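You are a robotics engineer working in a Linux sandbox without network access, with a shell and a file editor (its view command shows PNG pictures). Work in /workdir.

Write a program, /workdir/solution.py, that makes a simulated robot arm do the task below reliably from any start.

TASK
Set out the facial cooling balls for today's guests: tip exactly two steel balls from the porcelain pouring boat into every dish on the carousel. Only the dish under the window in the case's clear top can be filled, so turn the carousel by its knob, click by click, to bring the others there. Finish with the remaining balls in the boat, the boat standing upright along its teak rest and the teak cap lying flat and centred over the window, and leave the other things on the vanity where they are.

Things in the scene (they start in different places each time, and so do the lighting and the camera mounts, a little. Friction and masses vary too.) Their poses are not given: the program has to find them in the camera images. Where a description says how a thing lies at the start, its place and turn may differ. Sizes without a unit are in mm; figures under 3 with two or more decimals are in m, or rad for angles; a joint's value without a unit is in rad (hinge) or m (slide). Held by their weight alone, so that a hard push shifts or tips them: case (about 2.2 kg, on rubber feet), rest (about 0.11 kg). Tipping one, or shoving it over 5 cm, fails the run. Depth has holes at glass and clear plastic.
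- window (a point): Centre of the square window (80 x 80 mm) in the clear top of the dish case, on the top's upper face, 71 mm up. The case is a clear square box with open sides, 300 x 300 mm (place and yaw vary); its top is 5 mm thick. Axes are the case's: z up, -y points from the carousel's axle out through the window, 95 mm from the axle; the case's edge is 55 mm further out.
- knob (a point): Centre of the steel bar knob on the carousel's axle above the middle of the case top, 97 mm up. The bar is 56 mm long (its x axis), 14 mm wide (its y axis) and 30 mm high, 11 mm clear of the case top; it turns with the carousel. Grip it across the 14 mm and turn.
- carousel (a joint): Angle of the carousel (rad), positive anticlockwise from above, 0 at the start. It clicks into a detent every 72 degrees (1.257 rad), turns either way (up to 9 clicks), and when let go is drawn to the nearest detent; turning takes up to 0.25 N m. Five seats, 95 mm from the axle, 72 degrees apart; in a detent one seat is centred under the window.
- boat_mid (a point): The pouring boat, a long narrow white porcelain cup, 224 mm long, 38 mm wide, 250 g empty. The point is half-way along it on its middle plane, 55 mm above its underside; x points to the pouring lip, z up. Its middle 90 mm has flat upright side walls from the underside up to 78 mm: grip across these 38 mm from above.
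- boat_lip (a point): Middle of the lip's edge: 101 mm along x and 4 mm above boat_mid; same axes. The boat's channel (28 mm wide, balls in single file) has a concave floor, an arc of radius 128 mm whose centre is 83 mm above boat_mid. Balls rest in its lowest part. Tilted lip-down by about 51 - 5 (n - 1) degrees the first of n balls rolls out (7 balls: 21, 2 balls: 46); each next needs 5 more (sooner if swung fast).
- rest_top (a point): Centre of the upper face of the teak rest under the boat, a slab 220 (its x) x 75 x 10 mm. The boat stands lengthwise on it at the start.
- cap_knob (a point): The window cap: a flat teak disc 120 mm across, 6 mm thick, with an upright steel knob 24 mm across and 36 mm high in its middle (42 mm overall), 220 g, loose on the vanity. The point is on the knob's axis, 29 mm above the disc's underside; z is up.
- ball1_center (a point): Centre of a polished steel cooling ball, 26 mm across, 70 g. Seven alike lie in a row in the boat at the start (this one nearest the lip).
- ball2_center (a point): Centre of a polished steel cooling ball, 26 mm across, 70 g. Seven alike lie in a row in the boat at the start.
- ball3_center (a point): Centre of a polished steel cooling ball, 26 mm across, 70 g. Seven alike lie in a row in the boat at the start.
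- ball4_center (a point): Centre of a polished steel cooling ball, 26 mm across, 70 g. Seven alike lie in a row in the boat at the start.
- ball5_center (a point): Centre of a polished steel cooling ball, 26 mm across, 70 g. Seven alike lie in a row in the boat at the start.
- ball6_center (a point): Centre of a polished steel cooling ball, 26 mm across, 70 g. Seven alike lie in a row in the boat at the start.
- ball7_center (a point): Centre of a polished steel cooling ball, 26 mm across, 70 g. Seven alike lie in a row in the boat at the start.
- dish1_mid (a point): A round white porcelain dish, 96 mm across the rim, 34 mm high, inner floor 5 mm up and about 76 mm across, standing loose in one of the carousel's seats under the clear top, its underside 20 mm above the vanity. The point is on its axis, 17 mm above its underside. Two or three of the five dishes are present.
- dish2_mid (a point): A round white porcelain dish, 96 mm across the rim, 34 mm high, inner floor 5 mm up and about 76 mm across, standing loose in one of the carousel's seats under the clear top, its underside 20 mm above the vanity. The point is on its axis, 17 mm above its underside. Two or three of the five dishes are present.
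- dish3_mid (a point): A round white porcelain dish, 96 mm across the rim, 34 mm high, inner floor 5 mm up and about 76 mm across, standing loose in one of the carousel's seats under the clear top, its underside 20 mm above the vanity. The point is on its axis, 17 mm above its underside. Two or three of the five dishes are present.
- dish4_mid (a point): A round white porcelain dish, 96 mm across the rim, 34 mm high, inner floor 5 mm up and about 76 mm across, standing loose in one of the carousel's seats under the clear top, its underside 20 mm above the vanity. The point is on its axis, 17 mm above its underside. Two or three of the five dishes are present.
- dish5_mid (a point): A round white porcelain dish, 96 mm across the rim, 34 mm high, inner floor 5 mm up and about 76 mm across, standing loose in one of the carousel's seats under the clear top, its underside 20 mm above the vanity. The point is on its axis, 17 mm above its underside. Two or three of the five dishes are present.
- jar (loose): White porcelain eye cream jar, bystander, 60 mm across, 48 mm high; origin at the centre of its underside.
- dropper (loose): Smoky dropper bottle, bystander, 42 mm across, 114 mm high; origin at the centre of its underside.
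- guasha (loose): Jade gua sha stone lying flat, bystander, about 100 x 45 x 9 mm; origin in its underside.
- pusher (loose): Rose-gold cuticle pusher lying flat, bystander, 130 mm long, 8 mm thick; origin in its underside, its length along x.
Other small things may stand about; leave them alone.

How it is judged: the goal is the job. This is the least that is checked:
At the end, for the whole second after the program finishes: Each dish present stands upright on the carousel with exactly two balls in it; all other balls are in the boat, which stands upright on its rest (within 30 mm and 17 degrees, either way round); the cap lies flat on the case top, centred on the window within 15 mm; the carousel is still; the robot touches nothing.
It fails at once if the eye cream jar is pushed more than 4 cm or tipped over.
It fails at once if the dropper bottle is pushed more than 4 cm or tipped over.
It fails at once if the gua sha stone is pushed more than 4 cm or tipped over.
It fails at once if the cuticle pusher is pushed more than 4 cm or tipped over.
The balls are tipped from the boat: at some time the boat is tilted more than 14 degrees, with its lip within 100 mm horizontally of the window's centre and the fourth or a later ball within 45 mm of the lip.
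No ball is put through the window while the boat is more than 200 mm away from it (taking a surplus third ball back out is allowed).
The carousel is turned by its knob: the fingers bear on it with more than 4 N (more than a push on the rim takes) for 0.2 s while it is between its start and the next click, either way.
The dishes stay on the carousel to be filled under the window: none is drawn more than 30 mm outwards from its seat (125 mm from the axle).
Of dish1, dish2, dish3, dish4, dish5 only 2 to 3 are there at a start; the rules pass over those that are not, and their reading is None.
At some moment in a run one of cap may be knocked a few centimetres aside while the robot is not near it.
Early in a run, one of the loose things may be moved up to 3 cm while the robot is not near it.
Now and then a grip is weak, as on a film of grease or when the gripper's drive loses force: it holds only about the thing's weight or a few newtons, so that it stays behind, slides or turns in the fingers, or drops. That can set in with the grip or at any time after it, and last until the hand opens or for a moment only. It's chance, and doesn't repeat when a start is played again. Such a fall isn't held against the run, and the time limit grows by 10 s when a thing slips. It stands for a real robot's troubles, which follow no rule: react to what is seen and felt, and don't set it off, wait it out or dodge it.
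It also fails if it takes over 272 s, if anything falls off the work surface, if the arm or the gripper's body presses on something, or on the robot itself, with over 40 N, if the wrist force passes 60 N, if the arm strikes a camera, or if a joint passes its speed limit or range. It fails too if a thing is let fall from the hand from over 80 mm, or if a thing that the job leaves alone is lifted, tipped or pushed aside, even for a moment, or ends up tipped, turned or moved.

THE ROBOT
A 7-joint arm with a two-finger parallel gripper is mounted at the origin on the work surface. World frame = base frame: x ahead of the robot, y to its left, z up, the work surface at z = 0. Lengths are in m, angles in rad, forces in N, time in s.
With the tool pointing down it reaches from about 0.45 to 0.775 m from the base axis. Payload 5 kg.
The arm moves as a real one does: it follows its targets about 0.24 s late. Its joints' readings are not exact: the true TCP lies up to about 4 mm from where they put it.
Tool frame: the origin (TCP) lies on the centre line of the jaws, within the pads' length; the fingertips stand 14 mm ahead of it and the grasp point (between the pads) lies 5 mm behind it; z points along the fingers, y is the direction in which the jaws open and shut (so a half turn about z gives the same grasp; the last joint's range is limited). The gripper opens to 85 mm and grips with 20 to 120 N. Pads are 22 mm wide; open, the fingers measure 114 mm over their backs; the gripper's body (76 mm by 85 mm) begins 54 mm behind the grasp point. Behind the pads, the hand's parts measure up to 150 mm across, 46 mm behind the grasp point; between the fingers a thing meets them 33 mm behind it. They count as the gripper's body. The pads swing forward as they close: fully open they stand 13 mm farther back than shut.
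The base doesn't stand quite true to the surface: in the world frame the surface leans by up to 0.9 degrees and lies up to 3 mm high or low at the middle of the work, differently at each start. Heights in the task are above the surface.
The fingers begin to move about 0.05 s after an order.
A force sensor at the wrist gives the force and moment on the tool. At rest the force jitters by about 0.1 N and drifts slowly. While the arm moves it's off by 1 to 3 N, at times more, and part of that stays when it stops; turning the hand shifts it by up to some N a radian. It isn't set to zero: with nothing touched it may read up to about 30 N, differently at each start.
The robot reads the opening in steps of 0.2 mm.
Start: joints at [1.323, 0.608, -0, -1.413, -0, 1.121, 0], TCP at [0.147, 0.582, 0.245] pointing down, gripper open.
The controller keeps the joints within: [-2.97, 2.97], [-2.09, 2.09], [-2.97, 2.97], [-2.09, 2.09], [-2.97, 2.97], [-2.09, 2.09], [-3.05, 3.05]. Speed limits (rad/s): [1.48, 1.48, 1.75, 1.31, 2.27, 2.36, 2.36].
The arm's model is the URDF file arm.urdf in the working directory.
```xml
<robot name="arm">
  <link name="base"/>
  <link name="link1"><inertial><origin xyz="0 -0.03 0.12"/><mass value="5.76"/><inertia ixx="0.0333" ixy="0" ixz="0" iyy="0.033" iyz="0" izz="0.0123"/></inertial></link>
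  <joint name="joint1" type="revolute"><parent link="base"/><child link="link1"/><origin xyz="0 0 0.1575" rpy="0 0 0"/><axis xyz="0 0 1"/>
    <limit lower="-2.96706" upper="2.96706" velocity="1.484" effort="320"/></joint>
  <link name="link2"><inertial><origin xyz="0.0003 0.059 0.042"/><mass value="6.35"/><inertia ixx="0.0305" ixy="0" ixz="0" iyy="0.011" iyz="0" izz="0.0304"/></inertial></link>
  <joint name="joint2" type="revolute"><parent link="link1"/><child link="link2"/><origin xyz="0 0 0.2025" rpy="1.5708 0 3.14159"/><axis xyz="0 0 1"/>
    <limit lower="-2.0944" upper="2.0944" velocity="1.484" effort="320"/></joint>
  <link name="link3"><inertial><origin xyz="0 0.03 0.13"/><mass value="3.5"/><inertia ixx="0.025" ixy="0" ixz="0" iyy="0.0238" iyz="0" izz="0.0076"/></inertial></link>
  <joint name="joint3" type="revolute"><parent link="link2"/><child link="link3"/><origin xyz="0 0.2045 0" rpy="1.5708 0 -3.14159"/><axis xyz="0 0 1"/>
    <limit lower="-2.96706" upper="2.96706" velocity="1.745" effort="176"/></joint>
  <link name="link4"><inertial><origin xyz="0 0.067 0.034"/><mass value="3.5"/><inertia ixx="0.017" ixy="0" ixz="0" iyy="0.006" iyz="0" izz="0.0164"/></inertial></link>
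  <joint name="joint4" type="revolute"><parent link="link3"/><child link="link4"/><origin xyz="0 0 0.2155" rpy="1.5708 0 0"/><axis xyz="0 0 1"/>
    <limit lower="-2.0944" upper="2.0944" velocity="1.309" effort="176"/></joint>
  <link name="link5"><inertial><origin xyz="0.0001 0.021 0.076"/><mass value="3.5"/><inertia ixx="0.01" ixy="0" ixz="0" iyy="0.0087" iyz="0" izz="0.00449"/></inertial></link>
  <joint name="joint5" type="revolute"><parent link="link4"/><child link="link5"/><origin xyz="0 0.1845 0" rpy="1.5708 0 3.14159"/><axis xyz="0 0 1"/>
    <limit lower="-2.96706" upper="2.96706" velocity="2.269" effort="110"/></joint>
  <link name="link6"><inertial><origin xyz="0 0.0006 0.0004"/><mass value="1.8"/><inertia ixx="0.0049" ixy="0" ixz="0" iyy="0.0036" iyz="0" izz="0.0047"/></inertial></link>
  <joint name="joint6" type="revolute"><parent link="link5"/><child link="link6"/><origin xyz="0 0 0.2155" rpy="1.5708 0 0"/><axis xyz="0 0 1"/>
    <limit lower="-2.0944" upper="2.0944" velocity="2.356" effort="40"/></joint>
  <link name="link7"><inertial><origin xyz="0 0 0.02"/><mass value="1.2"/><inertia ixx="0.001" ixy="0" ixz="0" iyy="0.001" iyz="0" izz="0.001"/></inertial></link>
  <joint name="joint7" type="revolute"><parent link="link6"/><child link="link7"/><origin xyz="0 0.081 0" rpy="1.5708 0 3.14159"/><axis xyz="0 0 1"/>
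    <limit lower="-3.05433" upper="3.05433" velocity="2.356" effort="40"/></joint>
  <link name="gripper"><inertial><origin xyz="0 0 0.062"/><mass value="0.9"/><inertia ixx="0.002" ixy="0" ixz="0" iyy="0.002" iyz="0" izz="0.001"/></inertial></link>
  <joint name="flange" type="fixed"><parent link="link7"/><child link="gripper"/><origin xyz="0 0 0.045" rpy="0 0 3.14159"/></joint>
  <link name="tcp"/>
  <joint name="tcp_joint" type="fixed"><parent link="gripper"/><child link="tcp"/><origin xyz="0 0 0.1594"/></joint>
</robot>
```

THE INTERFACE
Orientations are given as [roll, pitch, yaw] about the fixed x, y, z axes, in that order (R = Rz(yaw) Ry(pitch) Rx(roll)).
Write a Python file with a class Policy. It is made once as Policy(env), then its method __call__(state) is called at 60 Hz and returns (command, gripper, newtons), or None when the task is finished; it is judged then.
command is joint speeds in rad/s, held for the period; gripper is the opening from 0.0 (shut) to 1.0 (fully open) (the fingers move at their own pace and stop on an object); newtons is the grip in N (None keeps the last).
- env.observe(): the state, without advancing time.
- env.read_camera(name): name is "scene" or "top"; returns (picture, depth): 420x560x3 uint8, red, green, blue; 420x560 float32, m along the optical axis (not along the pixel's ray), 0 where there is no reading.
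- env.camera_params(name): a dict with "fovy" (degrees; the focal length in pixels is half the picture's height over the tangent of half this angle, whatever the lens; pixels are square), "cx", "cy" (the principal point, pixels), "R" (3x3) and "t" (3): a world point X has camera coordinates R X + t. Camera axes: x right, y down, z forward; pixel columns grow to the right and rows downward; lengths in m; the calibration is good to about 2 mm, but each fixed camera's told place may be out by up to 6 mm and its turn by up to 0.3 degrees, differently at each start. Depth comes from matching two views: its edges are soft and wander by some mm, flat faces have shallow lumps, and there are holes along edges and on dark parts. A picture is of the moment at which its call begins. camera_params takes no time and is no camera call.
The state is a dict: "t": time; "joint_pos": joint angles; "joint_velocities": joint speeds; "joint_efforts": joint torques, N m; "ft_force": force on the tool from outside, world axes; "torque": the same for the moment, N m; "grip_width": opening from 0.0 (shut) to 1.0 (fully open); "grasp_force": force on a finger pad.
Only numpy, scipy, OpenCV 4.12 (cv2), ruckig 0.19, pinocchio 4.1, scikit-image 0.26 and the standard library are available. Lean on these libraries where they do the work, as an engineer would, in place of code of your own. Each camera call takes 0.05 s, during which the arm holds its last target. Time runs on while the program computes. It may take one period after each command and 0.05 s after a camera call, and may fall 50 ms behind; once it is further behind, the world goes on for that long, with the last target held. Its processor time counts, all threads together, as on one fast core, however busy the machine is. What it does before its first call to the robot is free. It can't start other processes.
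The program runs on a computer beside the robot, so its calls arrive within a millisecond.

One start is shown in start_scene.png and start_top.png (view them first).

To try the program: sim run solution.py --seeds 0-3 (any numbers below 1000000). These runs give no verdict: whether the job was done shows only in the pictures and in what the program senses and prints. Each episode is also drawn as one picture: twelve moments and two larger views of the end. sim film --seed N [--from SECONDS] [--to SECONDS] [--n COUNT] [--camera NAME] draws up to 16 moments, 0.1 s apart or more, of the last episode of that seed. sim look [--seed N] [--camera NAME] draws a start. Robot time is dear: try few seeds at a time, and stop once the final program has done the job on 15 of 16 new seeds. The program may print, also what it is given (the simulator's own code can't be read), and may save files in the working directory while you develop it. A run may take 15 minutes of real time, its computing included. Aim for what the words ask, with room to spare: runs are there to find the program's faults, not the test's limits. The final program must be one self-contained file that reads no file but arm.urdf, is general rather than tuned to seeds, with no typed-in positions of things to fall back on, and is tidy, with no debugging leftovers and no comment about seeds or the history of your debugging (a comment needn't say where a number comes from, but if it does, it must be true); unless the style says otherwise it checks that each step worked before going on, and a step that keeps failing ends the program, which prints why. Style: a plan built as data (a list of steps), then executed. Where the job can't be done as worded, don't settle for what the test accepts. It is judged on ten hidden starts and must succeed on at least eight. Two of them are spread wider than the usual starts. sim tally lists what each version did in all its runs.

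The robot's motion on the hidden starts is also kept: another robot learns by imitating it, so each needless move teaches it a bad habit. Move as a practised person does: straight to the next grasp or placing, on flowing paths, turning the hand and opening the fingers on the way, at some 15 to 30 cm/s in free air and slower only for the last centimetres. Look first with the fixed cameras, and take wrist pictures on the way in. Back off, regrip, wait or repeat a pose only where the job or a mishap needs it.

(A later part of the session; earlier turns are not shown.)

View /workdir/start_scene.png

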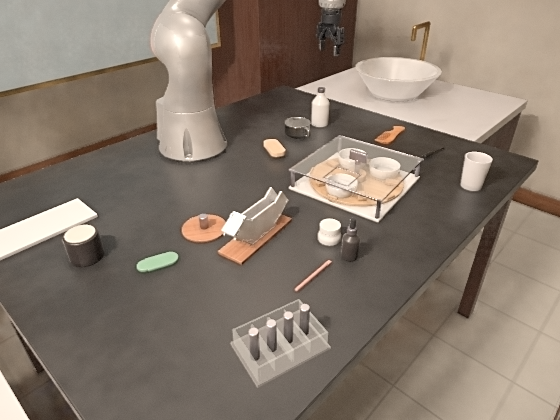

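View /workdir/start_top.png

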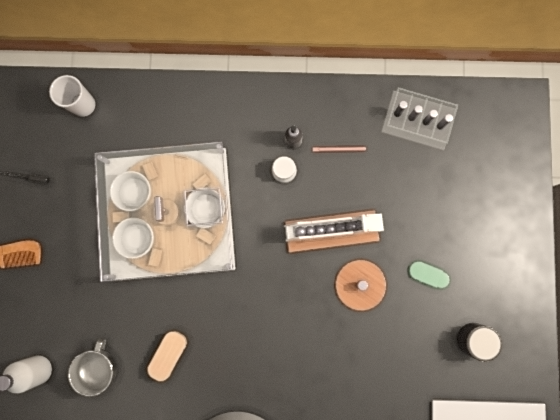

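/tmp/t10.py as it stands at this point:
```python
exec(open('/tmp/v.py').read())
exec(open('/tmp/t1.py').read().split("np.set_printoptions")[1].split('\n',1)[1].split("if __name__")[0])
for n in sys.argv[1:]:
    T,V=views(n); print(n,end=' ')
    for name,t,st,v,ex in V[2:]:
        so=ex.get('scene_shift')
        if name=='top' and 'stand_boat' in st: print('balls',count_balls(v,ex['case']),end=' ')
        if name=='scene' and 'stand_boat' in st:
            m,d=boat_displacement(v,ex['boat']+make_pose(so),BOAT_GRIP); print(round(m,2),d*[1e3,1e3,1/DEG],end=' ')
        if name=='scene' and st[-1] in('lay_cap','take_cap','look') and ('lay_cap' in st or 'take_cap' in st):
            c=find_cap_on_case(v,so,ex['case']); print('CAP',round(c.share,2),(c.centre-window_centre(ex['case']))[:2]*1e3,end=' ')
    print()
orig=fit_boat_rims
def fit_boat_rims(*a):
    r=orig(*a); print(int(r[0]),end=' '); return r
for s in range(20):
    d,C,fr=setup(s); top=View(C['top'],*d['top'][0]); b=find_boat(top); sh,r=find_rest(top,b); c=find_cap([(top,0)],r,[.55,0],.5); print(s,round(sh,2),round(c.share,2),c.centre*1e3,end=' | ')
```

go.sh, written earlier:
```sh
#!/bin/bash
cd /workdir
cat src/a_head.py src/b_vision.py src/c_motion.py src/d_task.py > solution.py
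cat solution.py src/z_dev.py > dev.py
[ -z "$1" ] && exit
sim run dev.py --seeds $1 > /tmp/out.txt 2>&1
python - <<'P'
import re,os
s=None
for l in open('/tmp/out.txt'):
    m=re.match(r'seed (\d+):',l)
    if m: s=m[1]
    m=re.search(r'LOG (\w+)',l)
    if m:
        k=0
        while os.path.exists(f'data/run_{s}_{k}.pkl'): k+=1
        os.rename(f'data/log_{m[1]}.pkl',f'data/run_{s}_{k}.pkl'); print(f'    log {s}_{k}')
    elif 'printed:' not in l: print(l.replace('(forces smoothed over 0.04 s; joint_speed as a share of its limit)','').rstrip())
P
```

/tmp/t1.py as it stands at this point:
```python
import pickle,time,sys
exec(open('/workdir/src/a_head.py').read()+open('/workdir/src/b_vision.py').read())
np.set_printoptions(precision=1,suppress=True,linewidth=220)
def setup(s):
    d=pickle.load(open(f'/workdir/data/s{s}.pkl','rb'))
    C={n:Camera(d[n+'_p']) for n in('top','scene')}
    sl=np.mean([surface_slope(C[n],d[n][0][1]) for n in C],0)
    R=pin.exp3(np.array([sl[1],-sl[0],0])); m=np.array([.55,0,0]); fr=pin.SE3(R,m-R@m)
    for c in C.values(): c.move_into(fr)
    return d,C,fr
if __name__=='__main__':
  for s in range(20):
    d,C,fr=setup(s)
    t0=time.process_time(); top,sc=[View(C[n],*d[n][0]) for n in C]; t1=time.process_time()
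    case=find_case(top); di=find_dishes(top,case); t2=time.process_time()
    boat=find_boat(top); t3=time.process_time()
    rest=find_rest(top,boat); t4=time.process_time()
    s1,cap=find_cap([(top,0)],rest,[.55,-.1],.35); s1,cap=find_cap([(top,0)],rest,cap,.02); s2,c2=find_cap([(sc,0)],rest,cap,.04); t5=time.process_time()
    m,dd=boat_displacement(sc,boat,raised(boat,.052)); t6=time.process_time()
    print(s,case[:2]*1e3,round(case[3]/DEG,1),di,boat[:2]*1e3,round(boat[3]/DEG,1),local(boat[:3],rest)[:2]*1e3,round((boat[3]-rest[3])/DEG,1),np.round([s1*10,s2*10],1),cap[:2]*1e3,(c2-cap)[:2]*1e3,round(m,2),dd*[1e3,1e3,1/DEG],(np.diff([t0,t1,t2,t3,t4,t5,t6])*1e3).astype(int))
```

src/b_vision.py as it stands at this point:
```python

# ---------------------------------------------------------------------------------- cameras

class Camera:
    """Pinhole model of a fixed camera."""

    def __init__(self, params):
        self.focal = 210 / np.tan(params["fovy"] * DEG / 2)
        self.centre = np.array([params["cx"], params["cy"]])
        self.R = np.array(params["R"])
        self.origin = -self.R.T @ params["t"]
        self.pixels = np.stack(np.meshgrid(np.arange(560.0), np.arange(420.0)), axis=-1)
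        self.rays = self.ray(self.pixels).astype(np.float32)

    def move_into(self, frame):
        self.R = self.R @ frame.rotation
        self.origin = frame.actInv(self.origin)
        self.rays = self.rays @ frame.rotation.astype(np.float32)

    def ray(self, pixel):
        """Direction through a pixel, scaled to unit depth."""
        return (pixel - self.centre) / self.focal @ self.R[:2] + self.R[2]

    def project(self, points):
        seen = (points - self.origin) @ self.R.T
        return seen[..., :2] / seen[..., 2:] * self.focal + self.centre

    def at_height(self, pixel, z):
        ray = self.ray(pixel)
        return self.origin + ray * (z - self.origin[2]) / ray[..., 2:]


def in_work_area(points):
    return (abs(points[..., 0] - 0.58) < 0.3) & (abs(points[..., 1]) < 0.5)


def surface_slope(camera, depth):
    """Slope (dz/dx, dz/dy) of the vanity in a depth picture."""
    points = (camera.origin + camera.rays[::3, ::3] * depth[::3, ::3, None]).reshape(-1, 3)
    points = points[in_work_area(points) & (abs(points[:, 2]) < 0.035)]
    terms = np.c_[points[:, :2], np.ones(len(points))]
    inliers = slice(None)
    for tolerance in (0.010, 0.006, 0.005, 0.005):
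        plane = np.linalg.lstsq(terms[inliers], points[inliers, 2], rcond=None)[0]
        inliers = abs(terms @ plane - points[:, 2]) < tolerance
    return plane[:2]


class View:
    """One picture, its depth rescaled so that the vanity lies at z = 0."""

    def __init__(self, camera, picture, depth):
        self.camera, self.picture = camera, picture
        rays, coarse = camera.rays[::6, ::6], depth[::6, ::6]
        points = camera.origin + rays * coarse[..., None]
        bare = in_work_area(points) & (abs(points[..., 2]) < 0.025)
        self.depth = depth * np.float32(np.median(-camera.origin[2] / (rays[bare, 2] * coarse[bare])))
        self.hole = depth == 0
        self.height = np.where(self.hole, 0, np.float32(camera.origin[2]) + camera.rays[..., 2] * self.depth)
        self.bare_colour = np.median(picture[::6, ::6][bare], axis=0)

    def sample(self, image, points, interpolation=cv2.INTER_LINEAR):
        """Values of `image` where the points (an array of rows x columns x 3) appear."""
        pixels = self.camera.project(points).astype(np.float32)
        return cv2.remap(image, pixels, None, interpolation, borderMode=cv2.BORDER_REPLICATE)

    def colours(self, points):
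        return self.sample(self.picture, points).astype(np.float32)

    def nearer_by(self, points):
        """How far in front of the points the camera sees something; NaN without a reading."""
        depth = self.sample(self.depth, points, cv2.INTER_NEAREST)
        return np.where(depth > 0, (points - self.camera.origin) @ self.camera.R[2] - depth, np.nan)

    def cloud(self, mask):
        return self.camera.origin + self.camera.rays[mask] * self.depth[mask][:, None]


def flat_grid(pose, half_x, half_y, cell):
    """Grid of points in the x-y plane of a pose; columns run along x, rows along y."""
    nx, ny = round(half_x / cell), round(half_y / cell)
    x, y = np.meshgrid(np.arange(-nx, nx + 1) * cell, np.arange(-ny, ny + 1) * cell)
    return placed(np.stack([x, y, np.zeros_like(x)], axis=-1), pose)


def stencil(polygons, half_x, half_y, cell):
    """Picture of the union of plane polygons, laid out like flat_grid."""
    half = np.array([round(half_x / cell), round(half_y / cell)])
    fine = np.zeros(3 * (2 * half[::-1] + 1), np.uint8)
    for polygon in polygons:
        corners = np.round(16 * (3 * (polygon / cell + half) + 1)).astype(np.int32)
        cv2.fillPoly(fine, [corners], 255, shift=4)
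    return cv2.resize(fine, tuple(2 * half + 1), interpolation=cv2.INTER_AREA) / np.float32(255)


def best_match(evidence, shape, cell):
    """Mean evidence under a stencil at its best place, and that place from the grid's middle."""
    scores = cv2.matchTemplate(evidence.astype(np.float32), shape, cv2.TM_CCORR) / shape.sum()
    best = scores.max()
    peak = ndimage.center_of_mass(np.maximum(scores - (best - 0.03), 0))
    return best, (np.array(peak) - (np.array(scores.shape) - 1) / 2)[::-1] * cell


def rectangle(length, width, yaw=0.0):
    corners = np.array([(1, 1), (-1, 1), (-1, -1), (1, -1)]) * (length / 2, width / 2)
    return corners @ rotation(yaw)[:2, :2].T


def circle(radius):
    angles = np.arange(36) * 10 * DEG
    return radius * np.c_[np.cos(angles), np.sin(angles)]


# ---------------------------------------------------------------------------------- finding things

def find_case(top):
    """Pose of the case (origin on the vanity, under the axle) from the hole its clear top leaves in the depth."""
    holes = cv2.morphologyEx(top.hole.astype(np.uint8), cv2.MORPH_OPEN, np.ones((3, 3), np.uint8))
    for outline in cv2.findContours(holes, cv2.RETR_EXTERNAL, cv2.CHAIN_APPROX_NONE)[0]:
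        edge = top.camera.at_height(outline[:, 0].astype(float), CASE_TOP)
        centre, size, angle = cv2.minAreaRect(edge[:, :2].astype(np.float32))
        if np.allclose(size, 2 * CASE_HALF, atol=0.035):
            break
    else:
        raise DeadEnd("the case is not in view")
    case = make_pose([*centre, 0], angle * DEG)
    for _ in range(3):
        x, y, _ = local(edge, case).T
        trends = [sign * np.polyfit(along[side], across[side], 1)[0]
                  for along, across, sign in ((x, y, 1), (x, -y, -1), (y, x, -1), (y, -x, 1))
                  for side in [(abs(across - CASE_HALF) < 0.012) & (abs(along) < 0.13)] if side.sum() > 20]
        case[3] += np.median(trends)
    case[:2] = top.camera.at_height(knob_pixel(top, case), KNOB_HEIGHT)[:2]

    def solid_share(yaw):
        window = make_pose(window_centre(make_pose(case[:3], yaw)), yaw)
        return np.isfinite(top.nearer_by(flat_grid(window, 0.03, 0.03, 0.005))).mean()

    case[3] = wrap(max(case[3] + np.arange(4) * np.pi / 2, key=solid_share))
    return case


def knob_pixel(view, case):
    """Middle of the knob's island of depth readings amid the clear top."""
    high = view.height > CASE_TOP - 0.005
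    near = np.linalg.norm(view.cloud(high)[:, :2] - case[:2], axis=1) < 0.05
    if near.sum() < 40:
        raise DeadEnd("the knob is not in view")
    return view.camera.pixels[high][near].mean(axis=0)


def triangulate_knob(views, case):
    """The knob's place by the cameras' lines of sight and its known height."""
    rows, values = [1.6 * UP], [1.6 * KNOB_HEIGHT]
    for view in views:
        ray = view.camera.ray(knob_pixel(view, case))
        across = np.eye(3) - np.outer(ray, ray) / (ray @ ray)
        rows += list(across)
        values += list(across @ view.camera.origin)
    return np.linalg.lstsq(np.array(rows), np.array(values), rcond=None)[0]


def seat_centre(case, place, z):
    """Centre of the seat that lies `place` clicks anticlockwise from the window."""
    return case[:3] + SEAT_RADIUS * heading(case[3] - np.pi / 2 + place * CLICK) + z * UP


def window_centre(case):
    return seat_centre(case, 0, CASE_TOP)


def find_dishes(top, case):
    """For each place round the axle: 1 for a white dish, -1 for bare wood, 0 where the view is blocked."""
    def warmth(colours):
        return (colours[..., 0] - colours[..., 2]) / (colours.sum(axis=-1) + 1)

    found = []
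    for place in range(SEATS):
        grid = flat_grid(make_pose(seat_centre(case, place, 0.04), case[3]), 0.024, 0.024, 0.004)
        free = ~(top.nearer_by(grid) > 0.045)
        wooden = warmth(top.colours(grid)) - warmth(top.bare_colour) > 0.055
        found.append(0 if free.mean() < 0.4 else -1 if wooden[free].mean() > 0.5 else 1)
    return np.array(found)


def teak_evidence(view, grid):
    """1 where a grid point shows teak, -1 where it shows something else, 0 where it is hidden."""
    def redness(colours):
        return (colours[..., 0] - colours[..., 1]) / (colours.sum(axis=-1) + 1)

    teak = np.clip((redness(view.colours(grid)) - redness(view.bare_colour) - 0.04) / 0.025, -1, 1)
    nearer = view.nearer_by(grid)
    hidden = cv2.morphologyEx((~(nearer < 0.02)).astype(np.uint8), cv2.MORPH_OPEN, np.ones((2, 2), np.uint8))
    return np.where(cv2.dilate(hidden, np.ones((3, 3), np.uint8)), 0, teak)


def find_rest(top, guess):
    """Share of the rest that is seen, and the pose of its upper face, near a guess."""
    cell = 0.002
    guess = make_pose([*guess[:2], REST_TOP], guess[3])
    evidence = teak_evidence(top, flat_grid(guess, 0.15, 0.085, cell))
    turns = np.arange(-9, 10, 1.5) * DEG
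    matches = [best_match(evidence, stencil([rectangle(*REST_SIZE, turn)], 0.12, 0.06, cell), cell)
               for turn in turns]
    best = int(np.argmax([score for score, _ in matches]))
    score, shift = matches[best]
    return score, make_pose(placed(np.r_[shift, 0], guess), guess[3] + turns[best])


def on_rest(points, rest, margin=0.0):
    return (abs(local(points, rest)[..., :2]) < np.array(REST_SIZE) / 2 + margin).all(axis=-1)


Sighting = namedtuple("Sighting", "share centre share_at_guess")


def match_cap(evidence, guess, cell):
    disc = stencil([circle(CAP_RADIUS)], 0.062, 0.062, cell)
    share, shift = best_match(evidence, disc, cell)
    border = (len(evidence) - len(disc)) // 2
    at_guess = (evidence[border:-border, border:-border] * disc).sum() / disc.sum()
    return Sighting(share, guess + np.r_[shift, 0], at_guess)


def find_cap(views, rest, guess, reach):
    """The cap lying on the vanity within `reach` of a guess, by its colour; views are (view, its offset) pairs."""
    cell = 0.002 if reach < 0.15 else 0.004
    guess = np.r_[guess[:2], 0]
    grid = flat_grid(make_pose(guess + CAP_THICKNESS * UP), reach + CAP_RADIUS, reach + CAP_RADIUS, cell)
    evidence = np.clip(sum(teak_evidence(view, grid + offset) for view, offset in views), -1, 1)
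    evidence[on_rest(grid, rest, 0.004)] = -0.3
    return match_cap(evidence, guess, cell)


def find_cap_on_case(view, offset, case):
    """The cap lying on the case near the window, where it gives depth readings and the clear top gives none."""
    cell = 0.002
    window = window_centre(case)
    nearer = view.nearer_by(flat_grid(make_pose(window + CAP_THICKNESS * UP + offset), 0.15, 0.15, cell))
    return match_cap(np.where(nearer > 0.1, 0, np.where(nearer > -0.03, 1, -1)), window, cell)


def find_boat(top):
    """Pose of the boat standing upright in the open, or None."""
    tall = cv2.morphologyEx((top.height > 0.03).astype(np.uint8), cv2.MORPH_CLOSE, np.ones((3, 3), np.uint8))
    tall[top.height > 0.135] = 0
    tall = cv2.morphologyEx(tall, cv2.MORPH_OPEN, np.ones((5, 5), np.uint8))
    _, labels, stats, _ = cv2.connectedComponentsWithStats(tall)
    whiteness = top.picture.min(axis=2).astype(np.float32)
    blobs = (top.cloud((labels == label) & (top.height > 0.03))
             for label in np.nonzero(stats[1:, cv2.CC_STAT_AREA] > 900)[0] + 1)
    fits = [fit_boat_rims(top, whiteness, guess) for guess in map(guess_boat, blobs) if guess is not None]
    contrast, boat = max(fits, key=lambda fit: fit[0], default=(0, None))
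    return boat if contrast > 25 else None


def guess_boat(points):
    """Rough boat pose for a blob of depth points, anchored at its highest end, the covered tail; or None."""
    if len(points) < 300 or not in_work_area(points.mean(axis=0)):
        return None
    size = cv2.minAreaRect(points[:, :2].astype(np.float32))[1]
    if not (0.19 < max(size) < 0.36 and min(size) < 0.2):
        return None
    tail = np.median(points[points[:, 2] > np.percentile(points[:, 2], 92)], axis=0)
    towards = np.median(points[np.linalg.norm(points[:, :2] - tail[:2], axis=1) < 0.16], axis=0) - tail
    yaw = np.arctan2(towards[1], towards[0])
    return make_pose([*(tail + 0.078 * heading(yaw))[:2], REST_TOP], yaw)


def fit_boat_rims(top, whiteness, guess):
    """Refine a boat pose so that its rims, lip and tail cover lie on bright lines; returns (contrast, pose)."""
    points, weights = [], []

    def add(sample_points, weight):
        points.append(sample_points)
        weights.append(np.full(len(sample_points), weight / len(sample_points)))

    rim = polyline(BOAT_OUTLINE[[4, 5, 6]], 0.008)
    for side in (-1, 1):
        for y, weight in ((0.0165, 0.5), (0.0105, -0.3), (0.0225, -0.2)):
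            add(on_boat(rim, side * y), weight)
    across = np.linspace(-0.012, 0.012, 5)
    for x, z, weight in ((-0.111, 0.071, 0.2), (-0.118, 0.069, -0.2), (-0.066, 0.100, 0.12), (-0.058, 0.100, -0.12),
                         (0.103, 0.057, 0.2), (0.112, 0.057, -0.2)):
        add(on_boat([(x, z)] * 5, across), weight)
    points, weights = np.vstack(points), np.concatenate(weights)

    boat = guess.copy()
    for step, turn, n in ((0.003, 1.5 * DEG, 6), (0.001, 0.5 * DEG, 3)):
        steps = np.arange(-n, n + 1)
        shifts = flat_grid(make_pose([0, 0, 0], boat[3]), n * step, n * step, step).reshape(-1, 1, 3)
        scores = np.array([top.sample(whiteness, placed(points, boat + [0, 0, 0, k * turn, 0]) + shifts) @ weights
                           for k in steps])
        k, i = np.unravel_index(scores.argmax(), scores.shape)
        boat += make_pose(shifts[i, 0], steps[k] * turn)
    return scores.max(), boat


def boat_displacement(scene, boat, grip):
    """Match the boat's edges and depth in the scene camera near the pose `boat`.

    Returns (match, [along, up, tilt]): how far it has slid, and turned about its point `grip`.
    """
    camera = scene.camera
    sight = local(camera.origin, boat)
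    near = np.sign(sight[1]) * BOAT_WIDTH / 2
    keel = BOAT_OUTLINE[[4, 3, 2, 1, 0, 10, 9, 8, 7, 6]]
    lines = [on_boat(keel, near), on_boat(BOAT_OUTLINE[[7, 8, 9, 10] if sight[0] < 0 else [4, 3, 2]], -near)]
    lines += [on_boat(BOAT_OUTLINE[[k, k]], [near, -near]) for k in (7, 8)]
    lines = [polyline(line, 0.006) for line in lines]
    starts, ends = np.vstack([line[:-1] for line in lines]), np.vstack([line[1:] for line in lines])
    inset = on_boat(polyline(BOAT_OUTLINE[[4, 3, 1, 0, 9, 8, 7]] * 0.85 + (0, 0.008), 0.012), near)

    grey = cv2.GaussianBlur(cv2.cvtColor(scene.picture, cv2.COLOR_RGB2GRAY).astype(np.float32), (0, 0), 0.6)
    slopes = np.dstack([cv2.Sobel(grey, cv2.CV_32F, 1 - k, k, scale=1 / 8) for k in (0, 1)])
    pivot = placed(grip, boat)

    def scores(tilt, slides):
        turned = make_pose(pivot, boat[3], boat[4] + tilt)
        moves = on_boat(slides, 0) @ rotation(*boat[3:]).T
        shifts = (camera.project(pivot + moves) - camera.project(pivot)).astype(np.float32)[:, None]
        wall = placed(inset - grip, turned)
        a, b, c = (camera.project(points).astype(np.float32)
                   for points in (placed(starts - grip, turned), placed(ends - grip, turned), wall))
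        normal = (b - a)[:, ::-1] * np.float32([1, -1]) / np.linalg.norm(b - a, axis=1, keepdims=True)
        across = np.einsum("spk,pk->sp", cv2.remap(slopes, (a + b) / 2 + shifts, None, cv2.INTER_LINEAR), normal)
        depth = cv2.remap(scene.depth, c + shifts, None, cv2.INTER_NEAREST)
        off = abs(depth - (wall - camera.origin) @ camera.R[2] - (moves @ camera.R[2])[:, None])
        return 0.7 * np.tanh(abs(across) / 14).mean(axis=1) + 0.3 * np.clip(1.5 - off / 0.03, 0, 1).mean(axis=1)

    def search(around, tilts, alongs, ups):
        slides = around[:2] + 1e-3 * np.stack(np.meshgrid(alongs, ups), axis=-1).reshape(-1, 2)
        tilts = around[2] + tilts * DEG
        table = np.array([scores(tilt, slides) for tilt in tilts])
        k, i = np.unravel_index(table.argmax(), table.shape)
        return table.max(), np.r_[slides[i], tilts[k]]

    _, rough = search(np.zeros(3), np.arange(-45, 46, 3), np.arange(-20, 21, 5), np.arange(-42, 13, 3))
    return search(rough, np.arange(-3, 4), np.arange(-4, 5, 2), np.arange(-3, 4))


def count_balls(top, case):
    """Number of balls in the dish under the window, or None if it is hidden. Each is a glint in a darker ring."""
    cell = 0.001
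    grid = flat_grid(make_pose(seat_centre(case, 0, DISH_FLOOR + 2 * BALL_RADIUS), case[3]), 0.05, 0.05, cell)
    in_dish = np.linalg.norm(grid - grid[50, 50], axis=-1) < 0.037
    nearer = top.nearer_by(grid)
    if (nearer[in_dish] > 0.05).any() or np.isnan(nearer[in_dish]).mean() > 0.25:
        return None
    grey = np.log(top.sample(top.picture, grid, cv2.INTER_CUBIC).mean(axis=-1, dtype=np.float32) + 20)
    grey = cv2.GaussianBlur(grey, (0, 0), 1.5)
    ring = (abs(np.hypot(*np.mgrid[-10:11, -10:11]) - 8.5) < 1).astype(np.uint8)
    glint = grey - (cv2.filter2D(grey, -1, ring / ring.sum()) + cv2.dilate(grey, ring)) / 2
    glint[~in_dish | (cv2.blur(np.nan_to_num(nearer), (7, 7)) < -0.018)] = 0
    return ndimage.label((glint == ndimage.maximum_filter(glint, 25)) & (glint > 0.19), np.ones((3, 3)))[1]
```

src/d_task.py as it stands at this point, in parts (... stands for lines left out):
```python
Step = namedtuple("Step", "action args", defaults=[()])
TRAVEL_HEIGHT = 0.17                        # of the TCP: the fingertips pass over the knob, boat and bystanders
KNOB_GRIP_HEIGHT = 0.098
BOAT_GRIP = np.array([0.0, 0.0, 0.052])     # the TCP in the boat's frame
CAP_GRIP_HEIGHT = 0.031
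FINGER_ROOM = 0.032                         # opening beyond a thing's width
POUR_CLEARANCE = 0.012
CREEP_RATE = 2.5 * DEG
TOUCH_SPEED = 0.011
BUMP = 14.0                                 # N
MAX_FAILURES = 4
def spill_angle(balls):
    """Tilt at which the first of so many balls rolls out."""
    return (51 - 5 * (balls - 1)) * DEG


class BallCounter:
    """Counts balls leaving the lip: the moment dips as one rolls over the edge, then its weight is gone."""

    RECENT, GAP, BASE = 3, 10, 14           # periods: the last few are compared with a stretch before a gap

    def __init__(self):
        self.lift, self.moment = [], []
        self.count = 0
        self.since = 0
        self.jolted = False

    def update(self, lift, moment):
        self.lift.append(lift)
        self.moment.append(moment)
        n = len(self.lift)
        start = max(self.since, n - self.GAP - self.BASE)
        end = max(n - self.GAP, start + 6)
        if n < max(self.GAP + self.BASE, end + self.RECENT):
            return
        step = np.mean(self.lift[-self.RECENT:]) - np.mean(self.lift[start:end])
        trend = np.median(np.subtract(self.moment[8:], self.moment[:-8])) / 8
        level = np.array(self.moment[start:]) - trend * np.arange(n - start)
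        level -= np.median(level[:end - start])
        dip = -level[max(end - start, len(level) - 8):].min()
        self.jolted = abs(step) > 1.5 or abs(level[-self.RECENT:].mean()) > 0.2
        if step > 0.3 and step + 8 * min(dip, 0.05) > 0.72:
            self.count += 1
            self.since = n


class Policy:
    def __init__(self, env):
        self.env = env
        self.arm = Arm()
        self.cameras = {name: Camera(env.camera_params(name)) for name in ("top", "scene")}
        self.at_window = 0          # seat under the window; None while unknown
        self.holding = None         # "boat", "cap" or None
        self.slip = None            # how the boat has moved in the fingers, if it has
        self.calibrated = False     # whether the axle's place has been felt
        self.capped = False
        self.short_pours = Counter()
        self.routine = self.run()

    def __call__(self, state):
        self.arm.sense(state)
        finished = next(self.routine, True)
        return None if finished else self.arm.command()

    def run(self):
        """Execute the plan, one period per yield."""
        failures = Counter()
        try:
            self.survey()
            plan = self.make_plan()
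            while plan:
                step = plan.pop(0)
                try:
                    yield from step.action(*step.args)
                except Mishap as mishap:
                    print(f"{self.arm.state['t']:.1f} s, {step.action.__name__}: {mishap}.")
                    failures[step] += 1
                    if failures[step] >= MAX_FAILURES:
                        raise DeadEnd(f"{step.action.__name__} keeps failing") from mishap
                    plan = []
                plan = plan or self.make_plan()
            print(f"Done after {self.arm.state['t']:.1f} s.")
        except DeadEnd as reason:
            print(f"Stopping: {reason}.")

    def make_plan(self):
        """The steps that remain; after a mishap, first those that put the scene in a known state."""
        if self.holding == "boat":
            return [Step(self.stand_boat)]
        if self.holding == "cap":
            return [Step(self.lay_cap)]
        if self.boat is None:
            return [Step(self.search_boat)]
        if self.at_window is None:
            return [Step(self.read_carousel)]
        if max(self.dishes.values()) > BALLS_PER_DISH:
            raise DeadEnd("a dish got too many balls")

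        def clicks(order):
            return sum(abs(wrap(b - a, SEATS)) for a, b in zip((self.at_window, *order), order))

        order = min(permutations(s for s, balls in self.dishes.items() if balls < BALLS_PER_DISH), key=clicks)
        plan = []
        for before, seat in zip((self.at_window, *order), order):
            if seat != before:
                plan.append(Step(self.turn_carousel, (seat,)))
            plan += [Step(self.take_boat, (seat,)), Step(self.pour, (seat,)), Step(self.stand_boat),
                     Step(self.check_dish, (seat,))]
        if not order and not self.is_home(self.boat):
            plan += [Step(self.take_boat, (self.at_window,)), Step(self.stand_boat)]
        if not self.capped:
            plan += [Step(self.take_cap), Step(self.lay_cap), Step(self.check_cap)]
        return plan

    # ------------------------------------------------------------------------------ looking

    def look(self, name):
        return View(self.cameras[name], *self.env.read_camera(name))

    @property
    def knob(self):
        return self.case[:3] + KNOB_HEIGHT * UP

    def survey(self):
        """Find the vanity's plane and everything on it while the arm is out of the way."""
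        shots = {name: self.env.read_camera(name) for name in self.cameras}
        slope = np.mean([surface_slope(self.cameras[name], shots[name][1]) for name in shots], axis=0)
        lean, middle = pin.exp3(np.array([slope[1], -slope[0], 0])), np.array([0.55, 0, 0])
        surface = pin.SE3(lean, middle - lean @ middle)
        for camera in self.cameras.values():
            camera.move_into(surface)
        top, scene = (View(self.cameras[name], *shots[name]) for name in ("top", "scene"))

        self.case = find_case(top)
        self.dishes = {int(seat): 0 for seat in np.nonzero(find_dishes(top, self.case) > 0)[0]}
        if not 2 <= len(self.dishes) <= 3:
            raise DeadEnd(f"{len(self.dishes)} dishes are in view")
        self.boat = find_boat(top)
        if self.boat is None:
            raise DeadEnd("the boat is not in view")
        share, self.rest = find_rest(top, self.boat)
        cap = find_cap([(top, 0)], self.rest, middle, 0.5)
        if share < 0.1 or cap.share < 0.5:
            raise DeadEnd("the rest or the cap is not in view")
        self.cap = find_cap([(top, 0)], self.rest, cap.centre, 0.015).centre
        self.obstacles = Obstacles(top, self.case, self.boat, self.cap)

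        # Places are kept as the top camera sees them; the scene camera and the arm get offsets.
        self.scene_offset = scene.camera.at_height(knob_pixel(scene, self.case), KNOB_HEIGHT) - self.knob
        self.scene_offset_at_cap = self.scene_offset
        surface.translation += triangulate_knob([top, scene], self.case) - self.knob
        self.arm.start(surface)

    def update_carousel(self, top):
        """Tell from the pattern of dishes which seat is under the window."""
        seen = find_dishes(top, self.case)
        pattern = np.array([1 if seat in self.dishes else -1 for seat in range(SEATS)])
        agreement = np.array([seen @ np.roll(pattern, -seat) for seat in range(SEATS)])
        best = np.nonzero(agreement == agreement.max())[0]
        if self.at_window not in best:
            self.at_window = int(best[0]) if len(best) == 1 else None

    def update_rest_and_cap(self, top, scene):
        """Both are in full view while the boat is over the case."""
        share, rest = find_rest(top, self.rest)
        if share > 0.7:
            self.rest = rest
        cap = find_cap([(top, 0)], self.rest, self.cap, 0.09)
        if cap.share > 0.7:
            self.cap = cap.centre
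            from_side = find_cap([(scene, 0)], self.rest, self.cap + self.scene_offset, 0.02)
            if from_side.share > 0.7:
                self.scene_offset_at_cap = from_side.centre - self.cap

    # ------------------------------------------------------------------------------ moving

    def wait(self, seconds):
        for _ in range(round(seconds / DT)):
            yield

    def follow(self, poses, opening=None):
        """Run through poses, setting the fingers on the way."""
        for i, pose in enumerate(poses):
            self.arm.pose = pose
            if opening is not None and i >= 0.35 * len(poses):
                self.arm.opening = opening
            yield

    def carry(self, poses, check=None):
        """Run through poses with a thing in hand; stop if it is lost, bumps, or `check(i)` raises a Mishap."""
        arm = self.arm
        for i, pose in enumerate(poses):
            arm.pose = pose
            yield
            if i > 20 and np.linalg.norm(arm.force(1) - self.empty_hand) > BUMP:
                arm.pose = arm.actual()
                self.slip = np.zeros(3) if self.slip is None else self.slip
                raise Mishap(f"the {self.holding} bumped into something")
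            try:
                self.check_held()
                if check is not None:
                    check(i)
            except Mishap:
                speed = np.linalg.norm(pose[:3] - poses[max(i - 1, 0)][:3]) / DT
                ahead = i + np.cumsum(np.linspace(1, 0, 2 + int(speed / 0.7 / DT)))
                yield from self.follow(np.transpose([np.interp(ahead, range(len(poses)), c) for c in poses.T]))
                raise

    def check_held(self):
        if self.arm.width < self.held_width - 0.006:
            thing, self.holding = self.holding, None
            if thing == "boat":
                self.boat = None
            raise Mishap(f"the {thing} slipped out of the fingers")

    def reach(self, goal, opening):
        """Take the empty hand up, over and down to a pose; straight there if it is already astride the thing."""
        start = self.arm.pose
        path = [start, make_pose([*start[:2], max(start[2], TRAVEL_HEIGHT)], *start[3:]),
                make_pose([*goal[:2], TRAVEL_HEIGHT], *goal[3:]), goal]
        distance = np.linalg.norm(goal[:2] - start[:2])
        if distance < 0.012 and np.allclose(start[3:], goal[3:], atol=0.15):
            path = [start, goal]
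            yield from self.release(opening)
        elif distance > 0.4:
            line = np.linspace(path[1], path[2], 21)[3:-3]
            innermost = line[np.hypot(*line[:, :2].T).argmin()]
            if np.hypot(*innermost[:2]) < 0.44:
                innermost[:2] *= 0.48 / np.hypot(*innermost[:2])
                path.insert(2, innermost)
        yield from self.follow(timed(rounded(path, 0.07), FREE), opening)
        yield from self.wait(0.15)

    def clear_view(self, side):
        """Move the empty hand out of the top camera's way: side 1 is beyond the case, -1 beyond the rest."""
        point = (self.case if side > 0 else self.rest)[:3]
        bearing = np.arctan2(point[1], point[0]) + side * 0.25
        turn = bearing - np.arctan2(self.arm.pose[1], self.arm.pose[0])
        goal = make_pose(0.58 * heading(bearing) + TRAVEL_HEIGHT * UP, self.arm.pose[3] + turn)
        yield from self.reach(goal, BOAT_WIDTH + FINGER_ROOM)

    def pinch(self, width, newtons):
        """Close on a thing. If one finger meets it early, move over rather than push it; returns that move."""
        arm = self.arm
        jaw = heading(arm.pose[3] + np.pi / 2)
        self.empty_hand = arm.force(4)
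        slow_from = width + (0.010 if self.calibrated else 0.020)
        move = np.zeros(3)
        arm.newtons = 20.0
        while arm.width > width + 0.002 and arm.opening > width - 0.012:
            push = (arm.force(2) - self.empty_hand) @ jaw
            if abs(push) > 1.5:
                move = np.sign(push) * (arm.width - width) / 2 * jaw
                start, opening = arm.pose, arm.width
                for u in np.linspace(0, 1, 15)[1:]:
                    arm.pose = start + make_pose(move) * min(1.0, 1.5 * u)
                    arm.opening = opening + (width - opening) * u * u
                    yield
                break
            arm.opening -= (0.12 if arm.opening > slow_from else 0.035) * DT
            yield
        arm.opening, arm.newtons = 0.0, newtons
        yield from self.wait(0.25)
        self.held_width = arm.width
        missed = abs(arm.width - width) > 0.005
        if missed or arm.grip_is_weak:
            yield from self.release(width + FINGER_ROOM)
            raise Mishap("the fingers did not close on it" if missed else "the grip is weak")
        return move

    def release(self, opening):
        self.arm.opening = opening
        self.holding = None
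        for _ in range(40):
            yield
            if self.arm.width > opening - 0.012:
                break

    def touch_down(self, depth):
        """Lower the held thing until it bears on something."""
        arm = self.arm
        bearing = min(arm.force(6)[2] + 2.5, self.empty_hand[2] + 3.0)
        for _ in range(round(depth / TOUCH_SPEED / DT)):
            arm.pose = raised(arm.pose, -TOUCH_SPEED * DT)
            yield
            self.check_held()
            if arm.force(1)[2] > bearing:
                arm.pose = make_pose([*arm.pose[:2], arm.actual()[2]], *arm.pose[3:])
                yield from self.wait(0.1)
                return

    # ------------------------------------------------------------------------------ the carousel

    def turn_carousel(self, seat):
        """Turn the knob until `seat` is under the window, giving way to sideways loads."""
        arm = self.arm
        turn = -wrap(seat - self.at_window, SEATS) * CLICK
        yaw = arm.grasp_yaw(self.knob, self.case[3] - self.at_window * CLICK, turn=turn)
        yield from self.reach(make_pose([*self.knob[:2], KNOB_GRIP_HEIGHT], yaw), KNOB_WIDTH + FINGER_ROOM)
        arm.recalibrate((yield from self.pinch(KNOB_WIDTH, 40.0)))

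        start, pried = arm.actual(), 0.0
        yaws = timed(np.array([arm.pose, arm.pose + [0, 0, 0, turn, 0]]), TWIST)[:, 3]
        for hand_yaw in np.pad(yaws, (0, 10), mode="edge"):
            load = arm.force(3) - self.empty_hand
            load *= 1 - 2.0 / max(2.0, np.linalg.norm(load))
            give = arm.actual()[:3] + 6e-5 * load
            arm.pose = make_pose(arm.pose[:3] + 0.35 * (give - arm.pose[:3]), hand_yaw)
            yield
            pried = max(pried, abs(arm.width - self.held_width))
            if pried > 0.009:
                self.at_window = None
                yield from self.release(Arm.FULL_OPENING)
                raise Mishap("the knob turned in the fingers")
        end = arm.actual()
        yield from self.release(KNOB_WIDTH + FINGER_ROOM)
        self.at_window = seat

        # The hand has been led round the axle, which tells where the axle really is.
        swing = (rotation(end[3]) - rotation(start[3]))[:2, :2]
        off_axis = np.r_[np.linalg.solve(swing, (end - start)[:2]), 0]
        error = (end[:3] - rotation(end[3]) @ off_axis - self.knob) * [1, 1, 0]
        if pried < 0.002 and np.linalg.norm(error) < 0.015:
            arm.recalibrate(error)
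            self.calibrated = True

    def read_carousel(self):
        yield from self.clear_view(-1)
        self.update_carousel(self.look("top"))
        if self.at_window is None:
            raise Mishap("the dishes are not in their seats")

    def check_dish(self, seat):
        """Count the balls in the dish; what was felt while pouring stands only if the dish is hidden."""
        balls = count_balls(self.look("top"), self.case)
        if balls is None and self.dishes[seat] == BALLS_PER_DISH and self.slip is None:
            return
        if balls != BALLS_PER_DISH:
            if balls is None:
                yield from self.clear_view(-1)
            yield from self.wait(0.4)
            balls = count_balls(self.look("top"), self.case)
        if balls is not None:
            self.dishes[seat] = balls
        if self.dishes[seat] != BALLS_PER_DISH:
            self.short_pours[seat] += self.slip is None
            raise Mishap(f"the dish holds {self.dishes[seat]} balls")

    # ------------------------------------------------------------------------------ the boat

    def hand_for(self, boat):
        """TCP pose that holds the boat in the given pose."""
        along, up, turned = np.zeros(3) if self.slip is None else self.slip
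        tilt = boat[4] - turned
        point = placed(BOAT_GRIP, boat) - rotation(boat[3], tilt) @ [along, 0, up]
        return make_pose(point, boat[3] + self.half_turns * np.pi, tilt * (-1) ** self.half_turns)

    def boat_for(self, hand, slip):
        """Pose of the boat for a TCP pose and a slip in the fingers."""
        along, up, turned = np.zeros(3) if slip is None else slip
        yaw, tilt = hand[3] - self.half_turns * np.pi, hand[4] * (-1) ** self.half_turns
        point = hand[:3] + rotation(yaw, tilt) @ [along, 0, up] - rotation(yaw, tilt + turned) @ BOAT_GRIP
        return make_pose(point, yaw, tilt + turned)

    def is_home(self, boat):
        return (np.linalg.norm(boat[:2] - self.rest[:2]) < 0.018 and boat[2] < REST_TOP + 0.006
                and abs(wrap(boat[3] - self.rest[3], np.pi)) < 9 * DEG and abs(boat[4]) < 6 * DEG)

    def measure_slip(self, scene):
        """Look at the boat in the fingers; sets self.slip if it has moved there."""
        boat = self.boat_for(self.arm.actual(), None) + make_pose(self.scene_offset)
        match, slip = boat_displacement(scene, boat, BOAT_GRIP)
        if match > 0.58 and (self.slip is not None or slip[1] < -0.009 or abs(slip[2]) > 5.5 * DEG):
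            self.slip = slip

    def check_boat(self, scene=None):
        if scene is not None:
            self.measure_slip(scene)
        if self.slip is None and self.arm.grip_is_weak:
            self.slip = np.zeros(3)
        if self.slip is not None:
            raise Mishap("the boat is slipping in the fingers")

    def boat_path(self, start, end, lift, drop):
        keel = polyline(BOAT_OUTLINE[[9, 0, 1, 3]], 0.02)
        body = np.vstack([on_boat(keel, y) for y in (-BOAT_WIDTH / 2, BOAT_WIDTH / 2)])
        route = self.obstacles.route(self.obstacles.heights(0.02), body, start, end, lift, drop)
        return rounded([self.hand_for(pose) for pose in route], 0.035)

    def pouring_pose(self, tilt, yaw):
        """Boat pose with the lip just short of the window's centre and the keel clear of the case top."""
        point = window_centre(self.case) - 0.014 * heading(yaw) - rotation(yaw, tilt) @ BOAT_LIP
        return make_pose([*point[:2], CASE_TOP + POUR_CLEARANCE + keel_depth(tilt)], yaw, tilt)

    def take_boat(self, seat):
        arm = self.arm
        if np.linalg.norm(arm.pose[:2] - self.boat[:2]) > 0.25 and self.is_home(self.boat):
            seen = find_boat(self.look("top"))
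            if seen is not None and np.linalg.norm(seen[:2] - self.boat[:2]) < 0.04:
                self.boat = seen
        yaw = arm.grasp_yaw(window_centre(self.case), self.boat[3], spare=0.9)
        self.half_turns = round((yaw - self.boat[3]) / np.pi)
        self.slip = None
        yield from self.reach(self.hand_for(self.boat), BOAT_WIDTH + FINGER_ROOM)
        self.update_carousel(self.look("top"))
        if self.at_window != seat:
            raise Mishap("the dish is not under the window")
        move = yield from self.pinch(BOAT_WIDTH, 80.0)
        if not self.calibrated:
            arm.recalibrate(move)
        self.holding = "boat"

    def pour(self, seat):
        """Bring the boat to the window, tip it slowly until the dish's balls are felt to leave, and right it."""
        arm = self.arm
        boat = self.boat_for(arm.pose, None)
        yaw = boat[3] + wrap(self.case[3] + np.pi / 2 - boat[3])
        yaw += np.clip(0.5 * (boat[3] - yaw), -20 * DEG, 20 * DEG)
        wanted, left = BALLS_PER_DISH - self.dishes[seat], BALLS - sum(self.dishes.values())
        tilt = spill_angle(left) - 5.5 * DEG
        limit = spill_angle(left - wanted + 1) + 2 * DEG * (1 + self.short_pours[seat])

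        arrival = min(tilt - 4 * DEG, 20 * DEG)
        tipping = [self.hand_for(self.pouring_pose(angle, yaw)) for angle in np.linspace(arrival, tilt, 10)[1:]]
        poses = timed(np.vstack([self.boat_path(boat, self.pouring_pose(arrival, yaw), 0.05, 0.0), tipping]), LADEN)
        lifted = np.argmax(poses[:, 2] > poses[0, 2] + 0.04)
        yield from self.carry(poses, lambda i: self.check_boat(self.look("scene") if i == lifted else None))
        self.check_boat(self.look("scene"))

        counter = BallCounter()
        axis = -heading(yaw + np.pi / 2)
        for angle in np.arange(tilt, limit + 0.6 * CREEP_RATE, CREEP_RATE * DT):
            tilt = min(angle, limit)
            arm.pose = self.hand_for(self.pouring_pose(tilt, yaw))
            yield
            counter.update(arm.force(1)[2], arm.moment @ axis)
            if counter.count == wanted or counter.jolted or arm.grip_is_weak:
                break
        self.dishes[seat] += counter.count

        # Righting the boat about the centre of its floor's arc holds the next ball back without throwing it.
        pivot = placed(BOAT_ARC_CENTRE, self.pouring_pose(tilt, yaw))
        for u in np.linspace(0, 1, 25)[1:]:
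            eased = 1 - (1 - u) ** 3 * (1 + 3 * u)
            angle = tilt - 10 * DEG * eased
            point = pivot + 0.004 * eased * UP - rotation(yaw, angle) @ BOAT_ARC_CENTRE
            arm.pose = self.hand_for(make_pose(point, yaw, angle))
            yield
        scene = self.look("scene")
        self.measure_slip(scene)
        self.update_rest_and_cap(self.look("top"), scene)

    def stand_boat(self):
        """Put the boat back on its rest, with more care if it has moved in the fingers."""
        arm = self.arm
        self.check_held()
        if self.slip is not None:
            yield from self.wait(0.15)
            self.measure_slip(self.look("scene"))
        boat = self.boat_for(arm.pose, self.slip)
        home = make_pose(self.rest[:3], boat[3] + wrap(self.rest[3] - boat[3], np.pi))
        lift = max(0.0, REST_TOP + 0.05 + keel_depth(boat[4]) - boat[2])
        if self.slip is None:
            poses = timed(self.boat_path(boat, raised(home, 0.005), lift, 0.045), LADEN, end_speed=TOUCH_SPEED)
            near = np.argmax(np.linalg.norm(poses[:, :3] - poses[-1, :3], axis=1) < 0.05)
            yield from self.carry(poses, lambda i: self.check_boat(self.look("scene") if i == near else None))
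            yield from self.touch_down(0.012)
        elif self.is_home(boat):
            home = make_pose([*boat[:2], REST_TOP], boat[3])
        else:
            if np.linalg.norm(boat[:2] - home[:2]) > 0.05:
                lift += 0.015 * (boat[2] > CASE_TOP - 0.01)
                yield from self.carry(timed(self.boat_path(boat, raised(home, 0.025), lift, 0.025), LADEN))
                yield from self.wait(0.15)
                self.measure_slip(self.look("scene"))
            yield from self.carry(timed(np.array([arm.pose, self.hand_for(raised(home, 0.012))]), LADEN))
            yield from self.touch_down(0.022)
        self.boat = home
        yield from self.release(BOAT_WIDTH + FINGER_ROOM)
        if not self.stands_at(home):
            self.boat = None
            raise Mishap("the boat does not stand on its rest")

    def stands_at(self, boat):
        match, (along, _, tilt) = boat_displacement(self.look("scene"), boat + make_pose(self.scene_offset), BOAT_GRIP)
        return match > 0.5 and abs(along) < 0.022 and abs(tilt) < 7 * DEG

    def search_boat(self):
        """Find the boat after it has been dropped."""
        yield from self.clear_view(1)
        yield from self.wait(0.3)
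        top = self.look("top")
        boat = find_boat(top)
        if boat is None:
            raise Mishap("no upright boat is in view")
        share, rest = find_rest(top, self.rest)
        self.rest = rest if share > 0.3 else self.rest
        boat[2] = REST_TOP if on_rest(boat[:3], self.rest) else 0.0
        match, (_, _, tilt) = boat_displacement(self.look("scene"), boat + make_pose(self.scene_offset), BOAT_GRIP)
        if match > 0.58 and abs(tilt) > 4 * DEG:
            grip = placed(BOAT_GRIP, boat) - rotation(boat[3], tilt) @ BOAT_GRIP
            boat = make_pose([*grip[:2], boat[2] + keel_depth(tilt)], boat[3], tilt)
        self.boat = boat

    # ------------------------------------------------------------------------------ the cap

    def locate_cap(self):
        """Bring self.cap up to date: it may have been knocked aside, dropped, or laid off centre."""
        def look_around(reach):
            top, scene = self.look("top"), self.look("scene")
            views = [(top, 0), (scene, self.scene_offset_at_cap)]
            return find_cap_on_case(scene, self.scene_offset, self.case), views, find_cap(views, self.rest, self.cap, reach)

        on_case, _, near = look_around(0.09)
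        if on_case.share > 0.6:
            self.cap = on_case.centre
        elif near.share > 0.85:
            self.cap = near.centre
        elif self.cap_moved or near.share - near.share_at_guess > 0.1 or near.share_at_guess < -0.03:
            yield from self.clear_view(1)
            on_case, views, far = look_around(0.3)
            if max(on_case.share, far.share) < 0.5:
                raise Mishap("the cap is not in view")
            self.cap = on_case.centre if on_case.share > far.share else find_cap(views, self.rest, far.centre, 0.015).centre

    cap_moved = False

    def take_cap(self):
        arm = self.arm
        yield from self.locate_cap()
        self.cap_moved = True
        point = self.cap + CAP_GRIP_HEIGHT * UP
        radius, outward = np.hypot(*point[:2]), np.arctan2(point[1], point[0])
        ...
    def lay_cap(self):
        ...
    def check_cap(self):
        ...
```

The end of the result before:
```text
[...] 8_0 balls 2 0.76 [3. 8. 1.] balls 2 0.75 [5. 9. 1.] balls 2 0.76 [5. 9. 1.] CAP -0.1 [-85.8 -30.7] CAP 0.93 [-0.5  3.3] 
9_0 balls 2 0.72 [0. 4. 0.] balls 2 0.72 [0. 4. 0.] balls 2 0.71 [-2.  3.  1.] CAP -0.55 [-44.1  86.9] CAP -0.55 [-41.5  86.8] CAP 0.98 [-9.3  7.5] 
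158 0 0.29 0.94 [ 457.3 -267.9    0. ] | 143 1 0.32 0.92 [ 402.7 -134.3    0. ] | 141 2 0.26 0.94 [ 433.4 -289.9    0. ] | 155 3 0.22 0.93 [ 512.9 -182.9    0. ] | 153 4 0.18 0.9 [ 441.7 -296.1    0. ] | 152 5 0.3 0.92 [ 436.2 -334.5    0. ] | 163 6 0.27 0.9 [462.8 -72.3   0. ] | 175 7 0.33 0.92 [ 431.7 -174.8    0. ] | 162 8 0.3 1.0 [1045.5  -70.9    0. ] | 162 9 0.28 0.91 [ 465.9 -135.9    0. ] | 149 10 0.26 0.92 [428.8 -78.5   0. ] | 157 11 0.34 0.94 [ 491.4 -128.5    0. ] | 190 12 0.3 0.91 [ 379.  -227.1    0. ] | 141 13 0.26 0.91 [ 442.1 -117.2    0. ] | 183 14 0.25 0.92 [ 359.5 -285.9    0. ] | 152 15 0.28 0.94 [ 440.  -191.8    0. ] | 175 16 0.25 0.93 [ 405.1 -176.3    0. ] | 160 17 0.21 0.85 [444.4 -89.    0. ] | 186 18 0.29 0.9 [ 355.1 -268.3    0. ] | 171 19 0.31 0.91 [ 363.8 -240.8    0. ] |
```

```bash
cd /workdir/src; python - <<'E'
s=open('b_vision.py').read()
s=s.replace('''    nearer = view.nearer_by(grid)
    hidden''','''    nearer = view.nearer_by(grid)
    teak[nearer < -0.04] = -1
    hidden''').replace("contrast > 25","contrast > 60").replace('''    evidence[on_rest(grid, rest, 0.004)] = -0.3
''','''    evidence[on_rest(grid, rest, 0.004)] = -0.3
    evidence[np.hypot(grid[..., 0], grid[..., 1]) > 0.88] = -1
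''')
open('b_vision.py','w').write(s)
s=open('d_task.py').read()
s=s.replace("    cap_moved = False\n\n","").replace("        self.capped = False\n","        self.cap_handled = False\n        self.capped = False\n").replace("cap_moved","cap_handled")
open('d_task.py','w').write(s)
E
cd ..; ./go.sh; python /tmp/t10.py | tr '|' '\n' | head -10; time ./go.sh 10-17
```

```text
158 0 0.29 0.94 [ 457.3 -267.9    0. ] 
 143 1 0.32 0.92 [ 402.7 -134.3    0. ] 
 141 2 0.26 0.94 [ 433.4 -289.9    0. ] 
 155 3 0.22 0.93 [ 512.9 -182.9    0. ] 
 153 4 0.18 0.9 [ 441.7 -296.1    0. ] 
 152 5 0.3 0.92 [ 436.2 -334.5    0. ] 
 163 6 0.27 0.9 [462.8 -72.3   0. ] 
 175 7 0.33 0.92 [ 431.7 -174.8    0. ] 
 162 8 0.3 0.92 [ 442.3 -204.6    0. ] 
 162 9 0.28 0.91 [ 465.9 -135.9    0. ] 
seed 10: ran (66.57 s)
  peaks : {'wrist_N': 17.08, 'joint_speed': 0.58}
    log 10_0
    9.6 s, pour: the boat is slipping in the fingers.
    Done after 65.2 s.
seed 11: ran (69.23 s, 0.07 s of it while the program computed)
  peaks : {'wrist_N': 17.84, 'joint_speed': 0.65}
    log 11_0
    Done after 67.9 s.
seed 12: stopped at 59.38 s: the program stopped with an error, or used up its computing time (59.38 s, 0.06 s of it while the program computed)
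  peaks : {'wrist_N': 19.16, 'joint_speed': 0.56}
    Traceback (most recent call last):
      File "/workdir/dev.py", line 1267, in __call__
        s.env.t=st['t']; r=_P.__call__(s,st)
                           ~~~~~~~~~~~^^^^^^
      File "/workdir/dev.py", line 718, in __call__
        finished = next(self.routine, True)
      File "/workdir/dev.py", line 730, in run
        yield from step.action(*step.args)
      File "/workdir/dev.py", line 1061, in take_boat
        self.update_carousel(self.look("top"))
                             ~~~~~~~~~^^^^^^^
      File "/workdir/dev.py", line 774, in look
        return View(self.cameras[name], *self.env.read_camera(name))
                                         ~~~~~~~~~~~~~~~~~~~~^^^^^^
      File "/workdir/dev.py", line 1251, in read_camera
        s.put(('pic',n,s.t,o.stack(),r,ex)); return r
        ~~~~~^^^^^^^^^^^^^^^^^^^^^^^^^^^^^^
      File "/workdir/dev.py", line 1240, in put
        for p in s.pending: _pk.dump(p,s.f)
                            ~~~~~~~~^^^^^^^
    OSError: [Errno 27] File too large
    log 12_0
    15.1 s, check_dish: the dish holds 1 balls.
    38.0 s, pour: the boat is slipping in the fingers.
    44.3 s, pour: the boat is slipping in the fingers.
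    59.1 s, check_dish: the dish holds 1 balls.
seed 13: ran (69.03 s, 0.08 s of it while the program computed)
  peaks : {'wrist_N': 16.67, 'joint_speed': 0.51}
    log 13_0
    Done after 67.7 s.
seed 14: ran (48.53 s)
  peaks : {'wrist_N': 14.41, 'joint_speed': 0.52}
    log 14_0
    39.5 s, lay_cap: the cap slipped out of the fingers.
    Done after 47.2 s.
seed 15: ran (47.84 s, 0.06 s of it while the program computed)
  peaks : {'wrist_N': 17.01, 'joint_speed': 0.49}
    log 15_0
    Done after 46.5 s.
seed 16: ran (52.08 s, 0.05 s of it while the program computed)
  peaks : {'wrist_N': 17.42, 'joint_speed': 0.62}
    log 16_0
    40.1 s, lay_cap: the cap slipped out of the fingers.
    Done after 50.7 s.
seed 17: ran (45.72 s)
  peaks : {'wrist_N': 16.09, 'joint_speed': 0.53}
    log 17_0
    Done after 44.4 s.
seed 10 drawn, picture: /workdir/pics/film_37_10.png
seed 11 drawn, picture: /workdir/pics/film_37_11.png
seed 12 drawn, picture: /workdir/pics/film_37_12.png
seed 13 drawn, picture: /workdir/pics/film_37_13.png
seed 14 drawn, picture: /workdir/pics/film_37_14.png
seed 15 drawn, picture: /workdir/pics/film_37_15.png
seed 16 drawn, picture: /workdir/pics/film_37_16.png
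seed 17 drawn, picture: /workdir/pics/film_37_17.png
8 run

real	4m15.778s
user	0m0.081s
sys	0m0.009s
```

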